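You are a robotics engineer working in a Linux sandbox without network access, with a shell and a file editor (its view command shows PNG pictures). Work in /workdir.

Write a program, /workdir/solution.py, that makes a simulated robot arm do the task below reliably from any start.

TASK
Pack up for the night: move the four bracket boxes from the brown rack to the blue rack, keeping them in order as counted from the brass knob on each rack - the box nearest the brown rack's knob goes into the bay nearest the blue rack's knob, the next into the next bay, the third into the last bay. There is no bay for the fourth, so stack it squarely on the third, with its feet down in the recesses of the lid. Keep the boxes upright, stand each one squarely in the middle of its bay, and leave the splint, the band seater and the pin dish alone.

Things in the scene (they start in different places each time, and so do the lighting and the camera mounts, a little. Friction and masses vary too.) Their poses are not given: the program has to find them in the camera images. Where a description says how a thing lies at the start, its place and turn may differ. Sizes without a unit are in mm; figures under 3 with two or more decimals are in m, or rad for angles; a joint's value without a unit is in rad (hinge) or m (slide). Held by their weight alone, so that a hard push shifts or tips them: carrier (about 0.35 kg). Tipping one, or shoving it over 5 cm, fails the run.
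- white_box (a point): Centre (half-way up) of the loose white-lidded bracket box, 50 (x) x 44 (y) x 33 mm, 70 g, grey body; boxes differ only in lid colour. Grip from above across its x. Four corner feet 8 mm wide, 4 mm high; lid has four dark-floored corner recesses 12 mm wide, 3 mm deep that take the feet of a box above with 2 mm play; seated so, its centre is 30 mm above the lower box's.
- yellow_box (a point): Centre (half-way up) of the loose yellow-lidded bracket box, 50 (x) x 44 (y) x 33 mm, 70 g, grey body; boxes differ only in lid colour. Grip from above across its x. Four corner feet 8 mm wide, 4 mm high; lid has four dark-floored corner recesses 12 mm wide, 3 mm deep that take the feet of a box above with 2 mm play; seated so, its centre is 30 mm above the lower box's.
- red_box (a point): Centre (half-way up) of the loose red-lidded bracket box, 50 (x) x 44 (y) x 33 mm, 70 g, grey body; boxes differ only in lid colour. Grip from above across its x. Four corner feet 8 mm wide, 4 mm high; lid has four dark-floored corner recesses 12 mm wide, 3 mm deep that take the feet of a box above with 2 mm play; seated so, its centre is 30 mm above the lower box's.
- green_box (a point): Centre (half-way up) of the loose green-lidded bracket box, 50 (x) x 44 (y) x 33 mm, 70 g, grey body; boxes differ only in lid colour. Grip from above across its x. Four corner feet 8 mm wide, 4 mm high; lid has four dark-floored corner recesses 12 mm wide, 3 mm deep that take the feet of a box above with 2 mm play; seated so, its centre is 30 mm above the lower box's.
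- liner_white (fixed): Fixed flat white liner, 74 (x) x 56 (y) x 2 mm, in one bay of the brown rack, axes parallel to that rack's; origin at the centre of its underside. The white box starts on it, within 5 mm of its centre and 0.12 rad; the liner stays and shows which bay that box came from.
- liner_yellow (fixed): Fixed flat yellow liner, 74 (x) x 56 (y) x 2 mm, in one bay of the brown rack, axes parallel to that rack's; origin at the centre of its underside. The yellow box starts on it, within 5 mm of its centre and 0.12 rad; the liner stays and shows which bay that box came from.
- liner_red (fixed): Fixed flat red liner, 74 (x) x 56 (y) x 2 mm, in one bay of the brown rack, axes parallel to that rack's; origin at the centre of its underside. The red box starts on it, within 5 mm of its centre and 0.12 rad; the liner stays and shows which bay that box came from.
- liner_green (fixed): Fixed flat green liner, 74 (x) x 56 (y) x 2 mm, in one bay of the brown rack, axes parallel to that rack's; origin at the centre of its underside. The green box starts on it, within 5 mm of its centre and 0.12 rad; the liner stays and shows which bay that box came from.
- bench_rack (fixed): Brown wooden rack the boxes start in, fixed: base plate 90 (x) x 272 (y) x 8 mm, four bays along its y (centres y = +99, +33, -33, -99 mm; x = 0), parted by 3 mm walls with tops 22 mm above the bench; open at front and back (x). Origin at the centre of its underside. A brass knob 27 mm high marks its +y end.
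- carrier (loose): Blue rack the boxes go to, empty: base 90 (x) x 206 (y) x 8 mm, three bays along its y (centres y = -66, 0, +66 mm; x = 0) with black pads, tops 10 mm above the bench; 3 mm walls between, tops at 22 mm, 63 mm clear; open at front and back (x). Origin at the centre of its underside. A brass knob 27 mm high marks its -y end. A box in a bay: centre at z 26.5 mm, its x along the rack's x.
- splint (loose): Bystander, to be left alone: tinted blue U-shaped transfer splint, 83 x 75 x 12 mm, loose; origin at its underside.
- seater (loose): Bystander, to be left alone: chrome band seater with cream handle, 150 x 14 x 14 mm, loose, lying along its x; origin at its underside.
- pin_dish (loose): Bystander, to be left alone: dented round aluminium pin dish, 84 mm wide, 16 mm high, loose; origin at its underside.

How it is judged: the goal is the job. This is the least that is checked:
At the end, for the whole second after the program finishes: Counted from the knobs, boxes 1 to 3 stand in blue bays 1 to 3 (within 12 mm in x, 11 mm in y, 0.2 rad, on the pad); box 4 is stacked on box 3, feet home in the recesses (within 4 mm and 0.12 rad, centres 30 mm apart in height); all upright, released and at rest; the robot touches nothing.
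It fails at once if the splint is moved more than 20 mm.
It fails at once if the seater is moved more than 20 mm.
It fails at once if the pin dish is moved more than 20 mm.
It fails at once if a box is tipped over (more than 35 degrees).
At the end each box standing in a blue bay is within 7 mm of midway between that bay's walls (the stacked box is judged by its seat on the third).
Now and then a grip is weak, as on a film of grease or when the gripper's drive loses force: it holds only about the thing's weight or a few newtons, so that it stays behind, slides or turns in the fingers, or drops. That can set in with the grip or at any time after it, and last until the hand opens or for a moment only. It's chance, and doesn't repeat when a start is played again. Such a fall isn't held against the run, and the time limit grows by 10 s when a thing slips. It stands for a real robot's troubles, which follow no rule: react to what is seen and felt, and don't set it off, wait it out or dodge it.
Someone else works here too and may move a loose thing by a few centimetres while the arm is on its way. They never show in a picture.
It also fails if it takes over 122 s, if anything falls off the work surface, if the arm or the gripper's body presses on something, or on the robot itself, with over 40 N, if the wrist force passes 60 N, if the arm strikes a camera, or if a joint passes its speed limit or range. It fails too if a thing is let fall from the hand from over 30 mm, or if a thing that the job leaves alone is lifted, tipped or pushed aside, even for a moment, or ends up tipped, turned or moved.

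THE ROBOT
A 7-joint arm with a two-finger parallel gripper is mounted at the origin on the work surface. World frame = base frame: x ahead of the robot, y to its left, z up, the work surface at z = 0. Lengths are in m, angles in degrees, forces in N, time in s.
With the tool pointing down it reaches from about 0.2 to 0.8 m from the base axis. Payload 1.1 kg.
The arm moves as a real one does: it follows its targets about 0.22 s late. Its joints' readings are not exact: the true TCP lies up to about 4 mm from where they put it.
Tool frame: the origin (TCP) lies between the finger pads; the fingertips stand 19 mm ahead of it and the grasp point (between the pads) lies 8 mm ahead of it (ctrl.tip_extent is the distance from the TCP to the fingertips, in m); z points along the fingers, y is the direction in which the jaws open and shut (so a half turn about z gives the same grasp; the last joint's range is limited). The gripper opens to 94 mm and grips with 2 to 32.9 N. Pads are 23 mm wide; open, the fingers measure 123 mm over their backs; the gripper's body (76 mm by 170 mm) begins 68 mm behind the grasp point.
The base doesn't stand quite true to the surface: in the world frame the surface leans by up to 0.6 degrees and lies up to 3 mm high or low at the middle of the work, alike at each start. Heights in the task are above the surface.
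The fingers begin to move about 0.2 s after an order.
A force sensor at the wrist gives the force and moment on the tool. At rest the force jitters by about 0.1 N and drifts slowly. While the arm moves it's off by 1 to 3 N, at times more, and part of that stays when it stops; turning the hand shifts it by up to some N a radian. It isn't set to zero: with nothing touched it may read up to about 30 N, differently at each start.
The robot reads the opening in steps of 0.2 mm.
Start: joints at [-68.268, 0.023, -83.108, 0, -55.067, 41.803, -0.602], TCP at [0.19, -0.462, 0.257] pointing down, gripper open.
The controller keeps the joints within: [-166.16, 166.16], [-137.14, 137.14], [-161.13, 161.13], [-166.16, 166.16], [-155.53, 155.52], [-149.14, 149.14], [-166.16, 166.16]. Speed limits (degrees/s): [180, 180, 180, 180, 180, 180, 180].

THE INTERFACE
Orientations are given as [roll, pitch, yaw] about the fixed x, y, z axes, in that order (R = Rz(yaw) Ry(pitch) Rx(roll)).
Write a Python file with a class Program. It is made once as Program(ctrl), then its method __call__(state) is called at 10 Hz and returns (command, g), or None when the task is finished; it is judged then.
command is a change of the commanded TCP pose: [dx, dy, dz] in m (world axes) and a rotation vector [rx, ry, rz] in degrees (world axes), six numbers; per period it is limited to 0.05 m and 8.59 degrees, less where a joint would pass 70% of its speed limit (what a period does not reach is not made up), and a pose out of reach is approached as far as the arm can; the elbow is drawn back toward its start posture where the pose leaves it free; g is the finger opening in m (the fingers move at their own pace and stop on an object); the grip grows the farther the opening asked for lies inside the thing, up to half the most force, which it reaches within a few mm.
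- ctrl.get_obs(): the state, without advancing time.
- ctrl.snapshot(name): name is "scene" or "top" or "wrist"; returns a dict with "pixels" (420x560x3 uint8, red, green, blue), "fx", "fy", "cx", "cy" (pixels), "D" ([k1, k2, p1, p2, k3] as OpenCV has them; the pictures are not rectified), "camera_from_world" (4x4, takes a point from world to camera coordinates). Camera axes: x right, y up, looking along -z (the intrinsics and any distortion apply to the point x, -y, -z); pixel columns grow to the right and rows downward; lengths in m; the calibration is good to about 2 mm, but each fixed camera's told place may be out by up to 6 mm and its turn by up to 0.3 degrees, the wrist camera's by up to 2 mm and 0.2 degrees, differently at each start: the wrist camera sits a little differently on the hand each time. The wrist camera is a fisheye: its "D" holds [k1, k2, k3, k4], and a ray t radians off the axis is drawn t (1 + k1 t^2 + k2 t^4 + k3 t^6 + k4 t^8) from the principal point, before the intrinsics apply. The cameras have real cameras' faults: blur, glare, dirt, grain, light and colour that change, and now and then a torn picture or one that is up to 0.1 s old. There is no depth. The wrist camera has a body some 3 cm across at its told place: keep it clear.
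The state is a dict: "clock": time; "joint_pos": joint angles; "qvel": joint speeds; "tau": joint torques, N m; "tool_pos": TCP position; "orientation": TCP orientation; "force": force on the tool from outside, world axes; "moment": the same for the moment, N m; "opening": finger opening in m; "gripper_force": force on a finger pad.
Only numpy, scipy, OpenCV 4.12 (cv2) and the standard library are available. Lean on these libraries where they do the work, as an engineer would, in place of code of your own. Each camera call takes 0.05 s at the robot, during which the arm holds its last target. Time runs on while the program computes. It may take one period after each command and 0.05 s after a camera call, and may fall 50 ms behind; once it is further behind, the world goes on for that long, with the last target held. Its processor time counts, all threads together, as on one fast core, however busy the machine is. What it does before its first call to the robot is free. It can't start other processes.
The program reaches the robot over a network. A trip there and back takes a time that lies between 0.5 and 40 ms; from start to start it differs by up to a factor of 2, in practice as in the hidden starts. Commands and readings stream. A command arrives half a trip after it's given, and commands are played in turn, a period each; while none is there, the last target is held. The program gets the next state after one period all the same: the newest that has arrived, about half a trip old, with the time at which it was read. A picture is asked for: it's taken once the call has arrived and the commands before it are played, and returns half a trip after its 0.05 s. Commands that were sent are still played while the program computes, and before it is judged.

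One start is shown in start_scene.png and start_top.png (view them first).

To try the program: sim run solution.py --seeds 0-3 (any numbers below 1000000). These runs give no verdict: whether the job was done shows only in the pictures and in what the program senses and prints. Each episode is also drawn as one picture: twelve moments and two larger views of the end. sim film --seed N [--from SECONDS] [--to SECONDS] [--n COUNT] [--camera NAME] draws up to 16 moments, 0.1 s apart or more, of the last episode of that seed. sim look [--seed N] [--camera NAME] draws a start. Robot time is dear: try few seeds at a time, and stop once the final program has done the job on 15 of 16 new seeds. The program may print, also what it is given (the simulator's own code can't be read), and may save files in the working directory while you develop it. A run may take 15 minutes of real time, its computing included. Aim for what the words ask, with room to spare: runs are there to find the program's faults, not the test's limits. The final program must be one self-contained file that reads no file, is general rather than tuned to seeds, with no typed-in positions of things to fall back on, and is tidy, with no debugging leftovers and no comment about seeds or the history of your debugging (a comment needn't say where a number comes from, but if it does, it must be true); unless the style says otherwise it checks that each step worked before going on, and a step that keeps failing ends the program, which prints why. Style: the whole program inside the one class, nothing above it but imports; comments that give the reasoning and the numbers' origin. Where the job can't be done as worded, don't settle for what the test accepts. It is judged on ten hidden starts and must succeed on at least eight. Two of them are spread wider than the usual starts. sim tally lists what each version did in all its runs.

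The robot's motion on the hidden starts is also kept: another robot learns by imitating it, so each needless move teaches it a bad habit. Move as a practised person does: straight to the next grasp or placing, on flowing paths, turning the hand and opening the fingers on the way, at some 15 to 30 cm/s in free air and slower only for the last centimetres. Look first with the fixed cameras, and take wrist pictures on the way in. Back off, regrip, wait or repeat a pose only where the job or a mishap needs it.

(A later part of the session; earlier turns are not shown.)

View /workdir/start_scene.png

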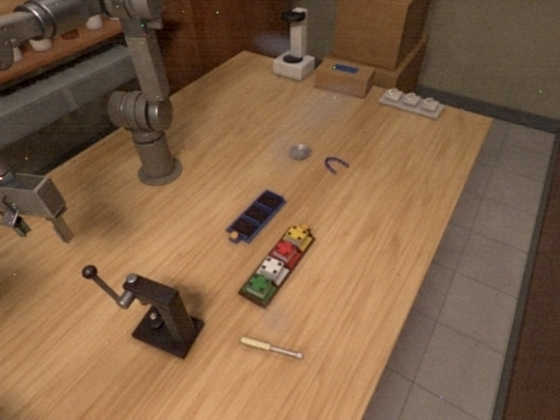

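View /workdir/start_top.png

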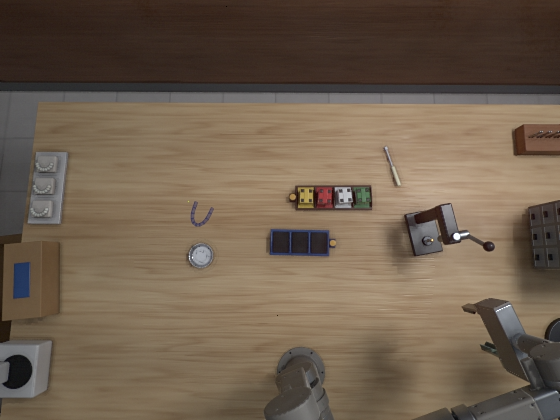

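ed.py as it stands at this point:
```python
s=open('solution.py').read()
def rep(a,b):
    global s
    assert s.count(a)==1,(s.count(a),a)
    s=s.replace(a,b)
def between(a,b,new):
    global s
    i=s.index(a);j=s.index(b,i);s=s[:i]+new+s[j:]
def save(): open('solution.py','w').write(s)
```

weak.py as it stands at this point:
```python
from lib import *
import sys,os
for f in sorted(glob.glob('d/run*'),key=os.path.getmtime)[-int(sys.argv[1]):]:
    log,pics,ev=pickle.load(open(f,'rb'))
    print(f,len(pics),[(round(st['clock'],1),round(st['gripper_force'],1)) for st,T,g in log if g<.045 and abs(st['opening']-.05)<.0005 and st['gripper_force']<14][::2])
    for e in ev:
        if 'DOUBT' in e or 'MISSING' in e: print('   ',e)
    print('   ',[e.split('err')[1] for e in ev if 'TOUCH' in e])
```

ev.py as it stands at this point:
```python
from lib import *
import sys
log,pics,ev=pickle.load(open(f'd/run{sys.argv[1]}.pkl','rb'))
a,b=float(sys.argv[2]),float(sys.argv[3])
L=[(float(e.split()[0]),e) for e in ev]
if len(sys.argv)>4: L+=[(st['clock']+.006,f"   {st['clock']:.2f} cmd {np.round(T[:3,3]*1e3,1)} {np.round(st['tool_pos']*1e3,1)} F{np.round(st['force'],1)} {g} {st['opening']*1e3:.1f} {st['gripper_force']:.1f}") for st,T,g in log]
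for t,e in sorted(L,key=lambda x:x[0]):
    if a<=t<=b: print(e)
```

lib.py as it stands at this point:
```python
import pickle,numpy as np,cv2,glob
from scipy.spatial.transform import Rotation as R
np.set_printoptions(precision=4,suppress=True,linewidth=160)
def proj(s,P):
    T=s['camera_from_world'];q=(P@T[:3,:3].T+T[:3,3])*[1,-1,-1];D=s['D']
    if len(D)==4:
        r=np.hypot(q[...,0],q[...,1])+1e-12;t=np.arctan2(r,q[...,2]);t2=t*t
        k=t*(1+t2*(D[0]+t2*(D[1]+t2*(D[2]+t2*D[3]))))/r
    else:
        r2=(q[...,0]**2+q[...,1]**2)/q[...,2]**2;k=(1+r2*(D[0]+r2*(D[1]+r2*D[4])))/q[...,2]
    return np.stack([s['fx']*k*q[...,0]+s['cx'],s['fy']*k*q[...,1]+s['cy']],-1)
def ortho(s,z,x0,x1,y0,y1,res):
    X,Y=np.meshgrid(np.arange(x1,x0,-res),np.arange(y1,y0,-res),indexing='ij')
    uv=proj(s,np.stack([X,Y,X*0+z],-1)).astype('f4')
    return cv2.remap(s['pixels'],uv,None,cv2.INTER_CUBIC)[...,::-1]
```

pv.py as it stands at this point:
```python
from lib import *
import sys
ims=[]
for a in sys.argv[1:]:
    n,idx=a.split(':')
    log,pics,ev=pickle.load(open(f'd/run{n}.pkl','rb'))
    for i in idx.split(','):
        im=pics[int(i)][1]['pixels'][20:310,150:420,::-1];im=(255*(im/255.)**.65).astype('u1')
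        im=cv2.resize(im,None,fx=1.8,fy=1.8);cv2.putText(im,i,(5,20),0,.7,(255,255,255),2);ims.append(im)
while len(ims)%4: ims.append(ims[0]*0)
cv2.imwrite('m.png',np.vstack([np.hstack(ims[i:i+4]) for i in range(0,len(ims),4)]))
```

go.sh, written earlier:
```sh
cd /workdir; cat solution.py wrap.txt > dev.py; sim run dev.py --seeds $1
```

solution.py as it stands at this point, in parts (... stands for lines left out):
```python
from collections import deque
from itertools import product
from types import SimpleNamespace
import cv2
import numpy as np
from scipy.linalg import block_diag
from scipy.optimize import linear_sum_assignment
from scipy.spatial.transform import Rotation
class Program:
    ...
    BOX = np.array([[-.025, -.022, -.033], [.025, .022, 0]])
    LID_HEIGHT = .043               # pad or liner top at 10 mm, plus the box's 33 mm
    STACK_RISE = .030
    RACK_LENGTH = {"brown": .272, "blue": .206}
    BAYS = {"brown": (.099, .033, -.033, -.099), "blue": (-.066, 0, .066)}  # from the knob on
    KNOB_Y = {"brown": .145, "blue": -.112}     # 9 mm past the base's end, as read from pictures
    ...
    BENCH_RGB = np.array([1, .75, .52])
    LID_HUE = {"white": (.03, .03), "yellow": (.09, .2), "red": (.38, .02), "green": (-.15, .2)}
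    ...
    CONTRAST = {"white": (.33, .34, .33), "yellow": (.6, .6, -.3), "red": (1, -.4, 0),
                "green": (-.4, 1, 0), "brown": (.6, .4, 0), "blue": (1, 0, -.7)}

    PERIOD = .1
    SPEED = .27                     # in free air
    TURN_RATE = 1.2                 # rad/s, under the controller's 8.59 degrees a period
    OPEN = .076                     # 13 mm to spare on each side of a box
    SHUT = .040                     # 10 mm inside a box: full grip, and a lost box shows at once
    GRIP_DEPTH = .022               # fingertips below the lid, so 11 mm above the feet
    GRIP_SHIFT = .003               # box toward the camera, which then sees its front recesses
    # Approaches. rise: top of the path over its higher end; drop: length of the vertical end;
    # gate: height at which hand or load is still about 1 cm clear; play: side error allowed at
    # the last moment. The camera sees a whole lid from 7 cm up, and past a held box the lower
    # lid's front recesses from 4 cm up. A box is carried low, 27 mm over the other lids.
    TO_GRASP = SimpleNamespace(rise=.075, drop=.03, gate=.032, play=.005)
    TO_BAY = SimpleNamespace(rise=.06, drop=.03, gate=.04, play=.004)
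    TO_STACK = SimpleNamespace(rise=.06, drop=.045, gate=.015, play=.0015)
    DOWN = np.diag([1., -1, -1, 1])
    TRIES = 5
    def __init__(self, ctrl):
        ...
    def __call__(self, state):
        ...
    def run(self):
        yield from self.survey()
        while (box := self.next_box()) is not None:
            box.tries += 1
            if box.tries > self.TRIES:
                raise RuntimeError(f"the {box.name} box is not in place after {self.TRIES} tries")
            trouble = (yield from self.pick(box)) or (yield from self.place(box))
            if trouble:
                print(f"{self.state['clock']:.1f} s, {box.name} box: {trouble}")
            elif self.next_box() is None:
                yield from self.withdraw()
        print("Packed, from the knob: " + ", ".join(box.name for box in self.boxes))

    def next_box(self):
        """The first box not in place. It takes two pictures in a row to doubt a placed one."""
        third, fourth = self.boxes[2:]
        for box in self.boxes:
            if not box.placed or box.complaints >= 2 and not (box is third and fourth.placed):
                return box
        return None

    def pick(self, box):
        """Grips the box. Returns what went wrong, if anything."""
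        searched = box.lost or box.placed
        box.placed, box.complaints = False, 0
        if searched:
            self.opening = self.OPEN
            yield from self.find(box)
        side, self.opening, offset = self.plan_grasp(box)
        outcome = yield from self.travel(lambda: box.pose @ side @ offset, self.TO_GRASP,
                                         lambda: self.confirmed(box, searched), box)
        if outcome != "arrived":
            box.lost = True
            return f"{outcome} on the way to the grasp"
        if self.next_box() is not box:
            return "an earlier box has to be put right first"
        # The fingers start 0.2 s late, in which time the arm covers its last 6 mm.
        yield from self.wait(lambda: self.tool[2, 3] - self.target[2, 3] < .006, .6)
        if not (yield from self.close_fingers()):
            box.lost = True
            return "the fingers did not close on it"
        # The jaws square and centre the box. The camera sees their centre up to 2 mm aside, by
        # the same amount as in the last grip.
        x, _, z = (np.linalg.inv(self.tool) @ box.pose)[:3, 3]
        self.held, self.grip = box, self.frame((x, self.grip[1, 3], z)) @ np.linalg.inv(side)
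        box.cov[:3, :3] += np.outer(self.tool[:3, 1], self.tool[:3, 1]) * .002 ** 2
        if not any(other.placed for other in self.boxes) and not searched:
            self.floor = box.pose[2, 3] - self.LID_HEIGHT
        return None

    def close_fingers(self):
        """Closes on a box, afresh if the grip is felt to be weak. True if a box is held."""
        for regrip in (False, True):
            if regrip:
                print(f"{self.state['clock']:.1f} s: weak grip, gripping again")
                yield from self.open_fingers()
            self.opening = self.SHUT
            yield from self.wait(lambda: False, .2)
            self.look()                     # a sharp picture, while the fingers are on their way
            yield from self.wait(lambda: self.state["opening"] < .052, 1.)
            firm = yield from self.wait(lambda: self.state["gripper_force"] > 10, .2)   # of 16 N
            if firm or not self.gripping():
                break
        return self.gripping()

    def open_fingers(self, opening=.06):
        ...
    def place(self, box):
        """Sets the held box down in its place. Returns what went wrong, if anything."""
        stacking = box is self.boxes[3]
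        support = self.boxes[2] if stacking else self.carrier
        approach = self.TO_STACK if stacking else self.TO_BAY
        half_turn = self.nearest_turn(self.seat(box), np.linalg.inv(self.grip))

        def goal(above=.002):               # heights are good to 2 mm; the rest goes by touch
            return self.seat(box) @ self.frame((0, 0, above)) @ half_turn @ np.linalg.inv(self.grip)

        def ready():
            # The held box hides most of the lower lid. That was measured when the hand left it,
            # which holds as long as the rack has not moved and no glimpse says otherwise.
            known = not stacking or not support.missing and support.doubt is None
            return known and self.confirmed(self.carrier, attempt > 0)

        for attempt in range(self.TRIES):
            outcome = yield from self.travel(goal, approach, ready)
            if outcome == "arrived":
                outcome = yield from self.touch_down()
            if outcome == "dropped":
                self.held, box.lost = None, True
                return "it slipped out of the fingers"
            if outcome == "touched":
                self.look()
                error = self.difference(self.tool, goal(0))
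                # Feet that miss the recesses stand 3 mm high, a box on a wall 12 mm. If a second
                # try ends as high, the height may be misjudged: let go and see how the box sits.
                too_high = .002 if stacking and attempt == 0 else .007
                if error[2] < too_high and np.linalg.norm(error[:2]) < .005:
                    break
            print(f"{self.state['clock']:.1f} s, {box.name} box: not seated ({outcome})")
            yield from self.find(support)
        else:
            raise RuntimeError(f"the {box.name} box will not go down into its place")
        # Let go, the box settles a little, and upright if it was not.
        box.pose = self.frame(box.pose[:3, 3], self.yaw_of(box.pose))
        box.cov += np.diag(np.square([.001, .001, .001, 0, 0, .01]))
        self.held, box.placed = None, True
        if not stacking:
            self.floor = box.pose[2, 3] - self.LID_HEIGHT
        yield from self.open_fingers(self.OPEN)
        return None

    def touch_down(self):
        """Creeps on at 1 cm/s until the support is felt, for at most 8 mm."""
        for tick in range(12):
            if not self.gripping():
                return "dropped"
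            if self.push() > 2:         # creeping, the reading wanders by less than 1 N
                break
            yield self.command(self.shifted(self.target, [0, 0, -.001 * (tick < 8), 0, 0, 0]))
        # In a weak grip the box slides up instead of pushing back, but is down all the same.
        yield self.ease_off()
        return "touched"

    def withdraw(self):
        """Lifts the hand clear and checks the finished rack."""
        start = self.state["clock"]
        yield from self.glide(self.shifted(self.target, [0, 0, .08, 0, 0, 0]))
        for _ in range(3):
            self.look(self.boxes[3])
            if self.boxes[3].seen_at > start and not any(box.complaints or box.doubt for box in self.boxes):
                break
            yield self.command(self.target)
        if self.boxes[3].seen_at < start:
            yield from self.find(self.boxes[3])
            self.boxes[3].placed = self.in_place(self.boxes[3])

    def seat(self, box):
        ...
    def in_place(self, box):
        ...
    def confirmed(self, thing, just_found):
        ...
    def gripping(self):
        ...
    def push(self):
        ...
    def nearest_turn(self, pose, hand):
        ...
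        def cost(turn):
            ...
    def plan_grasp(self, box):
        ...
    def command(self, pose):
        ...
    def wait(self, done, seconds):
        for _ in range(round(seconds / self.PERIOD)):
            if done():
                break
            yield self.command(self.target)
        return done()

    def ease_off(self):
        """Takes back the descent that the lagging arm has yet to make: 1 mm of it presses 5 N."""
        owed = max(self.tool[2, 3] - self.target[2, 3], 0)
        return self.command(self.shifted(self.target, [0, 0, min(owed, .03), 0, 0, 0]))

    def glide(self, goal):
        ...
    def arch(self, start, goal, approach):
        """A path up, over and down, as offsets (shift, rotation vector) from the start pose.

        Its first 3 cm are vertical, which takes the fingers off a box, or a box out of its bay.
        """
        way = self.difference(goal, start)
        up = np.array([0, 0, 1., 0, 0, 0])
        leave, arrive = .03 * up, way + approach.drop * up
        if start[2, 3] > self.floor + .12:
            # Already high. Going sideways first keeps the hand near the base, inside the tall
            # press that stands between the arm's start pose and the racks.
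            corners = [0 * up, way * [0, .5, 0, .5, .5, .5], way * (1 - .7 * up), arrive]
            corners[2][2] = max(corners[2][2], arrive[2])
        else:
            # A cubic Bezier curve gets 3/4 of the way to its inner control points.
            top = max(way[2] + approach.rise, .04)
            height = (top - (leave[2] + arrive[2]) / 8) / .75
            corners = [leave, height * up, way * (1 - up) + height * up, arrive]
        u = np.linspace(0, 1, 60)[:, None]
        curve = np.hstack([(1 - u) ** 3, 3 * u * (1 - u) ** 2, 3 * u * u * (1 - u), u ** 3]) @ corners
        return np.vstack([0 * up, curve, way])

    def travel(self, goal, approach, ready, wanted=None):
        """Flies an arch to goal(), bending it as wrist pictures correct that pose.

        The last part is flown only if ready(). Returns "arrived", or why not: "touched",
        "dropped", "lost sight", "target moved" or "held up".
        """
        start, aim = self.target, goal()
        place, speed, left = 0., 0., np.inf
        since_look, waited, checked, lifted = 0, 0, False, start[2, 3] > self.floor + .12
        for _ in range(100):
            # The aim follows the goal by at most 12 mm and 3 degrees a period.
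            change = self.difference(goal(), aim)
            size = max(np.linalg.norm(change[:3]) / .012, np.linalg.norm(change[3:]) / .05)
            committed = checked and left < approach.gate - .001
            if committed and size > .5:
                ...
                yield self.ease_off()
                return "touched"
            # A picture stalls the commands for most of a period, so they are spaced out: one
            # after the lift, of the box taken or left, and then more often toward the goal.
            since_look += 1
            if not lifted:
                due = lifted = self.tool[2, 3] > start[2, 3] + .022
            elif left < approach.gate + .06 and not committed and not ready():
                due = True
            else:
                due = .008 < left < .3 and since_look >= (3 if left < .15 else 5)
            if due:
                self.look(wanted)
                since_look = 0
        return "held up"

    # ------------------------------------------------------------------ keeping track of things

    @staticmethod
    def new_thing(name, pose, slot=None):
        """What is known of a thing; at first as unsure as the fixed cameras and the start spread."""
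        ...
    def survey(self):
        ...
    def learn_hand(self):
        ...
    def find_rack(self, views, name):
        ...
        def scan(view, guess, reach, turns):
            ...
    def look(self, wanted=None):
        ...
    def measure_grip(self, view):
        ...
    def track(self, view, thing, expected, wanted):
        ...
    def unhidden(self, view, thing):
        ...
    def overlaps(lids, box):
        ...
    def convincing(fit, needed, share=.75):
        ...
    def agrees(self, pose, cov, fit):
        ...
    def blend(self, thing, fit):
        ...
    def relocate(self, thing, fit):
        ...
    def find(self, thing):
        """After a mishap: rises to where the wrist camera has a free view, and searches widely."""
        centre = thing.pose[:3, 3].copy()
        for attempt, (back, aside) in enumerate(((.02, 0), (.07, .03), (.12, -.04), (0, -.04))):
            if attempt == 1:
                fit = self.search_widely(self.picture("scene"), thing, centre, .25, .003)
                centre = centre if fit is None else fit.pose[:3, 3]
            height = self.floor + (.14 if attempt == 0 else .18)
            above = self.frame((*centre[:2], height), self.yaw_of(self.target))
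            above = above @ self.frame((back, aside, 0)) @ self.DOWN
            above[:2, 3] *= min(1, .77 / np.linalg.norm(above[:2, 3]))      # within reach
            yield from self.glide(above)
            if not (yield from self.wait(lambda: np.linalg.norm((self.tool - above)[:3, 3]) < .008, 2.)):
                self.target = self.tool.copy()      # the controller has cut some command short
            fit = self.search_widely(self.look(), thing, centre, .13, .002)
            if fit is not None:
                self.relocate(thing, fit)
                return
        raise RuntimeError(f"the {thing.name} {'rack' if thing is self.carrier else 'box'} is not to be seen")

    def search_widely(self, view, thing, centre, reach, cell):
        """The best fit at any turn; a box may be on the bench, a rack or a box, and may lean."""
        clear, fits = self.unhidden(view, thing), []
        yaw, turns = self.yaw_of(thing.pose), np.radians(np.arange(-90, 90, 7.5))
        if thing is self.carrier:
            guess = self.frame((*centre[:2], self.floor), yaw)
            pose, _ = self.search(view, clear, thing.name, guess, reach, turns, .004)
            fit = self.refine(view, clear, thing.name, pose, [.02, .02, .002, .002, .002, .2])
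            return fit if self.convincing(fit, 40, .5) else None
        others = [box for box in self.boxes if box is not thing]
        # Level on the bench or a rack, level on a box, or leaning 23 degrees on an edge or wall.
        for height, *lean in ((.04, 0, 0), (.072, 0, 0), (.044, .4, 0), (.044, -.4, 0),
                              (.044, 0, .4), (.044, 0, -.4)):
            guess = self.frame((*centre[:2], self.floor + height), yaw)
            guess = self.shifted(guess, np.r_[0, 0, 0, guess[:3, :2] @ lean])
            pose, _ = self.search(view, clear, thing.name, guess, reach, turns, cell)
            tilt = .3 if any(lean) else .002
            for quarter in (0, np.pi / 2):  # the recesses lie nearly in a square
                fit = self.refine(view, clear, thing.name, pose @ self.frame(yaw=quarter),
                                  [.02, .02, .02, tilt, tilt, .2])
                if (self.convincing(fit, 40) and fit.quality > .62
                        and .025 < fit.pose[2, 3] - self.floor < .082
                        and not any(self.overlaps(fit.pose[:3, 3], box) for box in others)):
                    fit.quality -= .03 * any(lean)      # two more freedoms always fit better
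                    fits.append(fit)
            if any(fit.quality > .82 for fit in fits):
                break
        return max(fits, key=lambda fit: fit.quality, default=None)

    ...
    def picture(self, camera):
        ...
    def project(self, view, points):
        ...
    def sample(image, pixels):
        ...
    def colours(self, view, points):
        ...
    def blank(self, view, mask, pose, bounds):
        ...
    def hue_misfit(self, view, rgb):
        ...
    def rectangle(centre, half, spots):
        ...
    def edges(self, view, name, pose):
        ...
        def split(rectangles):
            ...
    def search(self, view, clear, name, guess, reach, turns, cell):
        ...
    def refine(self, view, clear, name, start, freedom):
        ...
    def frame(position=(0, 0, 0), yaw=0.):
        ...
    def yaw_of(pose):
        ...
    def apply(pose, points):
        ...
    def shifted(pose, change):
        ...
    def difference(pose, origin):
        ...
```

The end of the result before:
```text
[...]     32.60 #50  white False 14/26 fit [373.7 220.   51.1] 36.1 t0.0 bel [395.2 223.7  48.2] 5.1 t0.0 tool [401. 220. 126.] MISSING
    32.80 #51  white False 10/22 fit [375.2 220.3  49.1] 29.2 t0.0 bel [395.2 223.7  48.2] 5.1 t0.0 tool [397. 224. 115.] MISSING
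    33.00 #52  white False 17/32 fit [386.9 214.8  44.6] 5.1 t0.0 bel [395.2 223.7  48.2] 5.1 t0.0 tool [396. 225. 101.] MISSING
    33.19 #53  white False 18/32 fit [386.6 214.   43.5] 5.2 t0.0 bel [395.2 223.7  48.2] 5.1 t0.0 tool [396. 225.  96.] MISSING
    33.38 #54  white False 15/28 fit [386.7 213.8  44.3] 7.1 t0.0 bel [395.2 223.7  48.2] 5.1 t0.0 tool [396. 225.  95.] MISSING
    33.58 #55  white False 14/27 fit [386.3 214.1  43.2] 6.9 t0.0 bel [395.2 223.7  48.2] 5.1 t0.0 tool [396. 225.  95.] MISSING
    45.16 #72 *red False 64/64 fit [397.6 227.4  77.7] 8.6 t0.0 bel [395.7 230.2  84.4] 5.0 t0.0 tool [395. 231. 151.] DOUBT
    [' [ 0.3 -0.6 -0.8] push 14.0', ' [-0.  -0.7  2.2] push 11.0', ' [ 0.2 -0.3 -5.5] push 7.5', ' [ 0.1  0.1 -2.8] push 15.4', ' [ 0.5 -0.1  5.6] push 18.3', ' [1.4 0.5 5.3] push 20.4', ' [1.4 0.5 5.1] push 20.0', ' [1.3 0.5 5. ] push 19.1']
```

```bash
cd /workdir; python3 - <<'E'
from ed import *
between("    def next_box(self):","        # The fingers start 0.2",'''    def next_box(self):
        """The first box not in place. It takes two pictures in a row to doubt a placed one."""
        return next((box for box in self.boxes
                     if (not box.placed or box.complaints >= 2) and not self.buried(box)), None)

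    def buried(self, box):
        """Whether the fourth box stands on this one."""
        fourth = self.boxes[3]
        return (box is not fourth and self.held is not fourth and not fourth.lost
                and box.placed and np.linalg.norm((fourth.pose - box.pose)[:2, 3]) < .03)

    @staticmethod
    def suspect(box):
        """Whether the last picture failed to show a placed box in its place."""
        return box is not None and (box.missing or box.complaints > 0 or box.doubt is not None)

    def inspect(self, box):
        """Takes a proper look at a placed box, and marks it to be done again if need be."""
        yield from self.find(box)
        box.placed, box.complaints = self.in_place(box), 0

    def pick(self, box, previous):
        """Grips the box, checking the previous one on leaving it. Returns any trouble."""
        self.opening = self.OPEN
        if box.lost or box.placed:
            box.placed, box.complaints = False, 0
            yield from self.find(box)
        just_found = self.is_high(self.target) and self.confirmed(box, False)
        side, self.opening, offset = self.plan_grasp(box)
        outcome = yield from self.travel(lambda: box.pose @ side @ offset, self.TO_GRASP,
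                                         lambda: self.confirmed(box, just_found), box, previous)
        if outcome == "look back":
            yield from self.inspect(previous)
            return f"put off for a second look at the {previous.name} box"
        if outcome != "arrived":
            box.lost = True
            return f"{outcome} on the way to the grasp"
        if self.next_box() is not box:
            return "an earlier box has to be put right first"
''')
between("        while (box := self.next_box())","        print(\"Packed",'''        previous = None                     # the box just set down, if any
        while (box := self.next_box()) is not None:
            box.tries += 1
            if box.tries > self.TRIES:
                raise RuntimeError(f"the {box.name} box is not in place after {self.TRIES} tries")
            trouble = (yield from self.pick(box, previous)) or (yield from self.place(box))
            previous = None
            if trouble:
                print(f"{self.state['clock']:.1f} s, {box.name} box: {trouble}")
            elif self.next_box() is None:
                yield from self.withdraw(box)
            else:
                previous = box
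''')
between("    def withdraw(self):","    def seat(",'''    def withdraw(self, box):
        """Lifts the hand clear of the last box and checks the finished rack."""
        start = self.state["clock"]
        yield from self.glide(self.shifted(self.target, [0, 0, .075, 0, 0, 0]))
        for _ in range(3):
            self.look(box)
            if box.seen_at > start and not any(other.complaints == 1 or other.doubt
                                               for other in self.boxes if not self.buried(other)):
                return
            yield self.command(self.target)
        if box.seen_at < start:
            yield from self.inspect(box)

''')
rep('self.state["gripper_force"] > 10, .2)   # of 16 N','self.state["gripper_force"] > self.FIRM, .2)')
rep("    GRIP_DEPTH =","    FIRM = 15                       # N on a pad; a sound grip reads 16.4\n    GRIP_DEPTH =")
rep("GRIP_SHIFT = .003 ","GRIP_SHIFT = .002 ")
between('''            if outcome == "touched":''','''            print(f"{self.state['clock']:.1f} s, {box.name} box: not seated''','''            if outcome in ("touched", "gave way"):
                self.look()
                error = self.difference(self.tool, goal(0))
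                # Feet that miss the recesses stand 3 mm high, a box on a wall 12 mm. If a second
                # try ends high too, the box may be askew in the hand: let go and see how it sits.
                too_high = .0095 if attempt else .002 if stacking else .007
                if error[2] < too_high and np.linalg.norm(error[:2]) < .005:
                    break
''')
between("        # Let go, the box settles","        yield from self.open_fingers(self.OPEN)",'''        if outcome == "touched" and not stacking:
            self.floor += np.clip(error[2], -.003, .003)    # touch beats the camera at heights
        # Let go, the box settles a little, and upright if it was not.
        box.pose = self.frame((*box.pose[:2, 3], self.seat(box)[2, 3]), self.yaw_of(box.pose))
        box.cov += np.diag(np.square([.001, .001, .0015, 0, 0, .01]))
        self.held, box.placed = None, True
''')
between("            if self.push() > 2:","    def withdraw",'''            if self.push() > 2:             # creeping, the reading wanders by less than 1 N
                yield self.ease_off()
                return "touched"
            yield self.command(self.shifted(self.target, [0, 0, -.001 * (tick < 8), 0, 0, 0]))
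        return "gave way"                   # in a weak grip the box is down but slides upward

''')
rep("        if not any(other.placed for other in self.boxes) and not searched:\n","        if box.slot == 0 and box.tries == 1:        # from its liner, as high as the blue pads\n")
rep("def travel(self, goal, approach, ready, wanted=None):","def travel(self, goal, approach, ready, wanted=None, leaving=None):")
rep("""        "dropped", "lost sight", "target moved" or "held up".
""","""        "dropped", "lost sight", "target moved", "held up", or "look back" if two pictures
        fail to show the box it is `leaving` in its place.
""")
rep("since_look, waited, checked, lifted = 0, 0, False, start[2, 3] > self.floor + .12","since_look, looks, waited = 0, 0, 0\n        checked, lifted = False, self.is_high(start)")
rep("        if start[2, 3] > self.floor + .12:","        if self.is_high(start):")
rep("    def ease_off(self):",'''    def is_high(self, pose):
        """Whether a hand there, even with a box in it, is well above everything on the racks."""
        return pose[2, 3] > self.floor + .12

    def ease_off(self):''')
rep("            elif left < approach.gate + .06 and not committed and not ready():","            elif (left < approach.gate + .06 and not committed and not ready()\n                  or looks == 1 and self.suspect(leaving)):")
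rep("""                since_look = 0
""","""                since_look, looks = 0, looks + 1
                if not self.suspect(leaving):
                    leaving = None
                elif looks == 2:
                    return "look back"
""")
rep("                  or looks == 1 and self.suspect(leaving)):","                  or leaving is not None):")
rep("fit.quality -= .03 * any(lean) ","fit.quality -= .05 * any(lean) ")
rep('''raise RuntimeError(f"the {thing.name} {'rack' if thing is self.carrier else 'box'} is not to be seen")''',
'''raise RuntimeError("the blue rack is not to be seen" if thing is self.carrier else
                           f"the {thing.name} lid is not to be seen; the box may have tipped over")''')
rep("TRIES = 5","TRIES = 6")
save()
E
cat solution.py wrap.txt inj3.txt > test_slip.py; sed -i 's/def pick(s,b):/def pick(s,b,p):/; s/Logged.pick(s,b)/Logged.pick(s,b,p)/' test_slip.py; sim run test_slip.py --seeds 7 | grep -v drawn;  bash go.sh 14-19 | grep -v drawn; python3 weak.py 6
```

```text
seed 7: ran (32.49 s, 0.56 s of it while the program computed)
  peaks (forces smoothed over 0.04 s; joint_speed as a share of its limit): {'wrist_N': 26.14, 'joint_speed': 0.38}
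  printed:
    true grip [-6.1 -0.6 -0.9] 89.9 t22.9
    6.4 reloc yellow [592.  236.5  84. ] -1.6 t22.1 -> [591.5 232.5  83.7] -1.7 t4.9
     believed [-6.5 -0.5 -1.1] 90.0 t27.0
    true grip [-1.7 -0.4 13.7] 90.0 t0.0
    12.9 reloc green [585.7 169.9  97.4] -2.6 t0.2 -> [585.5 170.5  82.7] -2.3 t4.2
     believed [-1.7 -0.7 12.9] 89.8 t4.2
    true grip [-3.2 -0.4 -1.8] 90.0 t8.6
     believed [-3.6 -0.4 -0.7] 89.9 t0.0
    true grip [-0.9 -0.5  3.9] 90.0 t11.5
     believed [-1.5 -0.5 -1.9] 89.9 t0.0
    27.4 s, red box: not seated (touched)
    28.4 reloc white [394.7 227.7  49.5] 5.1 t0.0 -> [394.3 229.6  45.7] 5.1 t0.0
     believed [-1.3 -0.5 -1.5] 89.9 t0.0
    Packed, from the knob: yellow, green, white, red
    log 457385 final [('yellow', '[-1.2 -2.8 -1.1] 0.1 t0.1'), ('green', '[-0.1 -3.2 -1.4] -0.3 t0.0'), ('white', '[ 0.   5.6 -1.8] -0.2 t0.0'), ('red', '[ 1.5 -0.6 -1. ] 0.6 t0.0')]
1 run
seed 14: ran (28.77 s, 0.41 s of it while the program computed)
  peaks (forces smoothed over 0.04 s; joint_speed as a share of its limit): {'wrist_N': 12.18, 'joint_speed': 0.27}
  printed:
    Packed, from the knob: white, red, yellow, green
    log 281442 final [('white', '[ 0.  -0.2  0.3] -0.2 t0.0'), ('red', '[-0.  -0.4 -1.1] -0.3 t0.0'), ('yellow', '[ 0.2 -0.6 -0.4] -0.2 t0.0'), ('green', '[ 0.3 -0.1 -0.6] -0.2 t0.0')]
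seed 15: ran (30.17 s, 0.28 s of it while the program computed)
  peaks (forces smoothed over 0.04 s; joint_speed as a share of its limit): {'wrist_N': 9.77, 'joint_speed': 0.34}
  printed:
    Packed, from the knob: red, white, green, yellow
    log 531758 final [('red', '[-0.2 -0.8 -1.9] -0.1 t0.0'), ('white', '[-0.3 -0.3 -1.1] -0.3 t0.0'), ('green', '[ 0.3  0.3 -2.6] -0.0 t0.0'), ('yellow', '[ 0.3 -0.2 -0.4] -0.1 t0.0')]
seed 16: ran (29.74 s, 0.68 s of it while the program computed)
  peaks (forces smoothed over 0.04 s; joint_speed as a share of its limit): {'wrist_N': 14.39, 'joint_speed': 0.28}; upsets: ['carrier was moved 20 mm at 2.8 s']
  printed:
    Packed, from the knob: red, green, yellow, white
    log 643972 final [('red', '[-0.7  1.8 -0.3] 0.0 t0.1'), ('green', '[-0.1  0.9  0. ] -0.2 t0.0'), ('yellow', '[0.2 1.  0. ] -0.1 t0.0'), ('white', '[ 0.  -0.3  0.3] -0.2 t0.0')]
seed 17: ran (28.25 s, 0.35 s of it while the program computed)
  peaks (forces smoothed over 0.04 s; joint_speed as a share of its limit): {'wrist_N': 8.43, 'joint_speed': 0.3}
  printed:
    Packed, from the knob: white, yellow, red, green
    log 568640 final [('white', '[ 1.1 -3.1  0.4] 0.3 t0.1'), ('yellow', '[ 0.9 -1.8  0.2] -0.1 t0.0'), ('red', '[ 0.3 -0.8 -0.5] -0.0 t0.0'), ('green', '[ 0.4  0.2 -0.3] -0.2 t0.0')]
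seed 18: ran (27.88 s, 0.44 s of it while the program computed)
  peaks (forces smoothed over 0.04 s; joint_speed as a share of its limit): {'wrist_N': 12.33, 'joint_speed': 0.29}; upsets: ['carrier was moved 35 mm at 2.6 s']
  printed:
    Packed, from the knob: yellow, white, green, red
    log 479997 final [('yellow', '[-0.5 -1.   0.4] 0.4 t0.1'), ('white', '[-0.2 -1.   0.8] -0.2 t0.0'), ('green', '[ 0.1 -0.4 -0.2] -0.3 t0.0'), ('red', '[0.1 0.1 0.1] -0.2 t0.0')]
seed 19: ran (29.34 s, 0.52 s of it while the program computed)
  peaks (forces smoothed over 0.04 s; joint_speed as a share of its limit): {'wrist_N': 16.57, 'joint_speed': 0.31}
  printed:
    Packed, from the knob: green, yellow, white, red
    log 347255 final [('green', '[-0.6 -0.  -0.6] -0.6 t0.1'), ('yellow', '[-0.1  0.1 -0.1] -0.4 t0.0'), ('white', '[ 0.4  0.1 -0.3] -0.1 t0.0'), ('red', '[ 0.1 -0.3 -0.4] -0.2 t0.0')]
6 run
d/run531758.pkl 47 []
    [' [ 0.4 -0.4  0.1] push 9.3', ' [ 0.3 -0.4 -2.4] push 8.4', ' [ 0.3 -0.4 -1.3] push 8.5', ' [ 0.2 -0.4 -2.7] push 6.3']
d/run643972.pkl 43 []
    [' [ 0.3 -0.3 -1.4] push 10.6', ' [ 0.3 -0.6 -2.1] push 12.6', ' [ 0.3 -0.2 -1.9] push 14.2', ' [ 0.3 -0.4 -1.8] push 11.7']
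d/run281442.pkl 43 [(5.7, 13.2), (5.9, 13.1), (6.1, 13.1), (6.4, 13.1), (6.6, 13.1), (6.8, 13.1), (7.0, 13.1), (7.3, 13.1), (7.6, 13.1), (7.8, 13.1), (8.0, 13.1), (8.2, 13.1)]
    [' [ 0.3 -0.3 -1.1] push 2.4', ' [ 0.2 -0.3 -2.7] push 8.8', ' [ 0.3 -0.7 -1.9] push 12.3', ' [ 0.2 -0.2 -2.5] push 8.9']
d/run568640.pkl 42 []
    [' [ 0.3 -0.3 -2.5] push 5.5', ' [ 0.6 -0.3 -1.7] push 5.8', ' [ 0.3 -0.3 -2.3] push 5.3', ' [ 0.3 -0.1 -1.5] push 5.3']
d/run347255.pkl 43 []
    [' [ 0.3 -0.3 -0.7] push 16.1', ' [ 0.2 -0.3 -2.1] push 13.6', ' [ 0.4 -0.6 -1.9] push 13.8', ' [ 0.2 -0.2 -2.3] push 9.9']
d/run479997.pkl 41 [(22.9, 12.4), (23.1, 11.7), (23.4, 11.7), (23.7, 11.7), (23.9, 11.7), (24.1, 11.7), (24.3, 11.7), (24.5, 11.7), (24.7, 11.7), (24.9, 11.7), (25.1, 11.7)]
    [' [ 0.3 -0.3 -0.1] push 11.7', ' [ 0.3 -0.4 -2.1] push 12.0', ' [ 0.3 -0.3 -2.6] push 10.0', ' [ 0.2 -0.3 -7. ] push 0.1']
```

```bash
cd /workdir; python3 ev.py 568640 0 40 | grep blue | cut -c1-135; cat > mo.py <<'E'
from lib import *
import sys
log,pics,ev=pickle.load(open(f'd/run{sys.argv[1]}.pkl','rb'))
t=np.array([s['clock'] for s,_,_ in log]);p=np.array([s['tool_pos'] for s,_,_ in log]);o=np.array([s['opening'] for s,_,_ in log])
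v=np.r_[0,np.linalg.norm(np.diff(p,axis=0),axis=1)/np.diff(t)]
im=np.full((900,1800,3),255,'u1')
def L(x,y,c): cv2.polylines(im,[np.int32(np.c_[x,y])],False,c,1,cv2.LINE_AA)
for k in(0,.15,.3): L([0,1800],[400-k*1200]*2,(200,200,200))
L(t*58,400-v*1200,(0,0,255));L(t*58,400-p[:,2]*1200,(255,0,0));L(t*58,400-o*1200,(0,150,0))
L((p[:,0]-.18)*1500,880-p[:,2]*1500,(0,0,0));L(900+(p[:,1]+.3)*1500,880-p[:,2]*1500,(0,0,0))
cv2.imwrite('m2.png',im)
E
python3 mo.py 568640; python3 pv.py 568640:11,-3,-1 479997:-3,-1 643972:-3,-1 531758:-3
```

View /workdir/m.png

View /workdir/m2.png

```text
3.16 #4 *blue True 86/110 fit [662.8  29.3   0.7] 1.8 t0.1 bel [661.8  30.3   0.7] 1.8 t0.0 tool [434.  -6. 166.] 
3.43 #5 *blue True 77/110 fit [661.5  28.7   2.2] 1.7 t0.1 bel [661.8  29.5   1.2] 1.8 t0.0 tool [471.  31. 137.] 
3.82 #6 *blue True 74/110 fit [661.4  28.9   2.6] 1.5 t0.1 bel [661.7  29.2   1.8] 1.6 t0.1 tool [505.  55.  87.] 
4.70 #7 *blue True 66/100 fit [663.7  27.7  -0. ] 1.6 t0.1 bel [662.4  28.8   1.1] 1.6 t0.1 tool [515.  56.  45.] 
5.58 #8 *blue True 71/110 fit [660.5  27.6   4.5] 2.5 t0.2 bel [661.9  28.5   1.9] 1.9 t0.1 tool [524.  52.  82.] 
5.97 #9 *blue True 63/79 fit [661.3  28.4  -0.6] 2.1 t0.1 bel [661.6  28.2   1.5] 2.0 t0.1 tool [583.  18. 110.] 
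6.35 #10 *blue True 26/34 fit [660.7  30.    2.7] 1.7 t0.1 bel [661.3  28.6   2.2] 1.8 t0.1 tool [647. -20.  98.] 
6.73 #11 *blue False 21/26 fit [661.   30.7   3.5] 1.3 t0.1 bel [661.3  28.6   2.2] 1.8 t0.1 tool [664. -34.  66.] 
7.72 #12 *blue False 18/22 fit [661.3  31.2   3.2] 1.3 t0.1 bel [661.3  28.6   2.2] 1.8 t0.1 tool [665. -35.  44.] 
8.70 #13 *blue True 29/39 fit [660.9  31.1   2.7] 1.6 t0.1 bel [661.1  29.1   2.7] 1.8 t0.1 tool [658. -35.  86.] 
9.07 #14 *blue True 38/51 fit [661.3  30.3   2.3] 1.4 t0.1 bel [661.1  29.2   2.7] 1.7 t0.1 tool [599. -30. 122.] 
9.46 #15 *blue True 41/53 fit [662.3  29.5   1.8] 1.4 t0.1 bel [661.2  29.2   2.7] 1.7 t0.1 tool [533. -18. 101.] 
11.22 #17 *blue True 47/68 fit [662.8  29.8  -1.1] 2.8 t0.2 bel [661.3  29.2   2.4] 1.8 t0.1 tool [526.  -7.  84.] 
11.59 #18 *blue True 47/59 fit [661.   29.5   0.8] 2.1 t0.1 bel [661.2  29.2   2.3] 1.9 t0.1 tool [592.  11. 110.] 
11.97 #19 *blue True 44/51 fit [660.6  30.3   0.3] 1.7 t0.1 bel [661.   29.4   2.1] 1.8 t0.1 tool [653.  28.  89.] 
13.16 #20 *blue True 36/44 fit [660.7  29.7   2.9] 1.7 t0.1 bel [660.9  29.5   2.3] 1.7 t0.1 tool [663.  31.  45.] 
14.14 #21 *blue True 49/61 fit [660.8  29.8   2.1] 1.6 t0.1 bel [660.9  29.6   2.3] 1.7 t0.1 tool [656.  30.  87.] 
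14.53 #22 *blue True 41/51 fit [661.3  29.2   2.2] 1.0 t0.1 bel [660.9  29.5   2.3] 1.5 t0.1 tool [606.  -6. 122.] 
14.91 #23 *blue False 18/26 fit [662.5  29.7   2. ] 1.3 t0.1 bel [660.9  29.5   2.3] 1.5 t0.1 tool [544. -51. 114.] 
17.32 #27 *blue True 33/44 fit [661.2  29.7   1.8] 1.9 t0.1 bel [660.9  29.5   2.3] 1.6 t0.1 tool [580.  -2. 111.] 
17.71 #28 *blue True 48/66 fit [660.8  30.4   1.5] 1.8 t0.1 bel [660.9  29.7   2.2] 1.7 t0.1 tool [634.  59. 105.] 
18.08 #29 *blue True 49/69 fit [660.4  30.    2.7] 1.6 t0.2 bel [660.8  29.7   2.3] 1.7 t0.1 tool [658.  92.  74.] 
19.17 #30 *blue True 46/62 fit [660.1  32.5  -2.6] 1.5 t0.2 bel [660.7  30.3   1.4] 1.6 t0.1 tool [660.  97.  45.] 
20.15 #31 *blue True 53/78 fit [660.4  32.4   2.6] 1.3 t0.1 bel [660.7  30.8   1.4] 1.5 t0.1 tool [655.  93.  85.] 
20.73 #32 *blue True 38/51 fit [661.8  28.7   2.1] 1.0 t0.2 bel [660.9  30.5   1.4] 1.4 t0.1 tool [596.  -6. 124.] 
21.12 #33 *blue False 15/19 fit [662.6  30.5   2.2] 1.5 t0.2 bel [660.9  30.5   1.4] 1.4 t0.1 tool [551. -78. 117.] 
23.75 #37 *blue True 19/28 fit [660.9  30.    1.7] 2.0 t0.2 bel [661.   30.5   1.4] 1.5 t0.1 tool [572. -44. 138.] 
24.12 #38 *blue True 50/54 fit [660.7  30.3   1.8] 1.8 t0.2 bel [660.9  30.5   1.4] 1.6 t0.2 tool [615.  26. 143.] 
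24.51 #39 *blue True 62/77 fit [660.6  30.2   1.8] 1.5 t0.2 bel [660.8  30.4   1.4] 1.6 t0.2 tool [654.  86. 129.] 
25.68 #40 *blue True 47/67 fit [660.4  32.7   2.8] 1.4 t0.2 bel [660.8  30.9   1.5] 1.5 t0.2 tool [661.  96.  75.] 
26.87 #41 *blue True 63/81 fit [660.3  29.3   3.1] 1.4 t0.2 bel [660.6  30.6   1.7] 1.5 t0.2 tool [661.  96. 136.]
```

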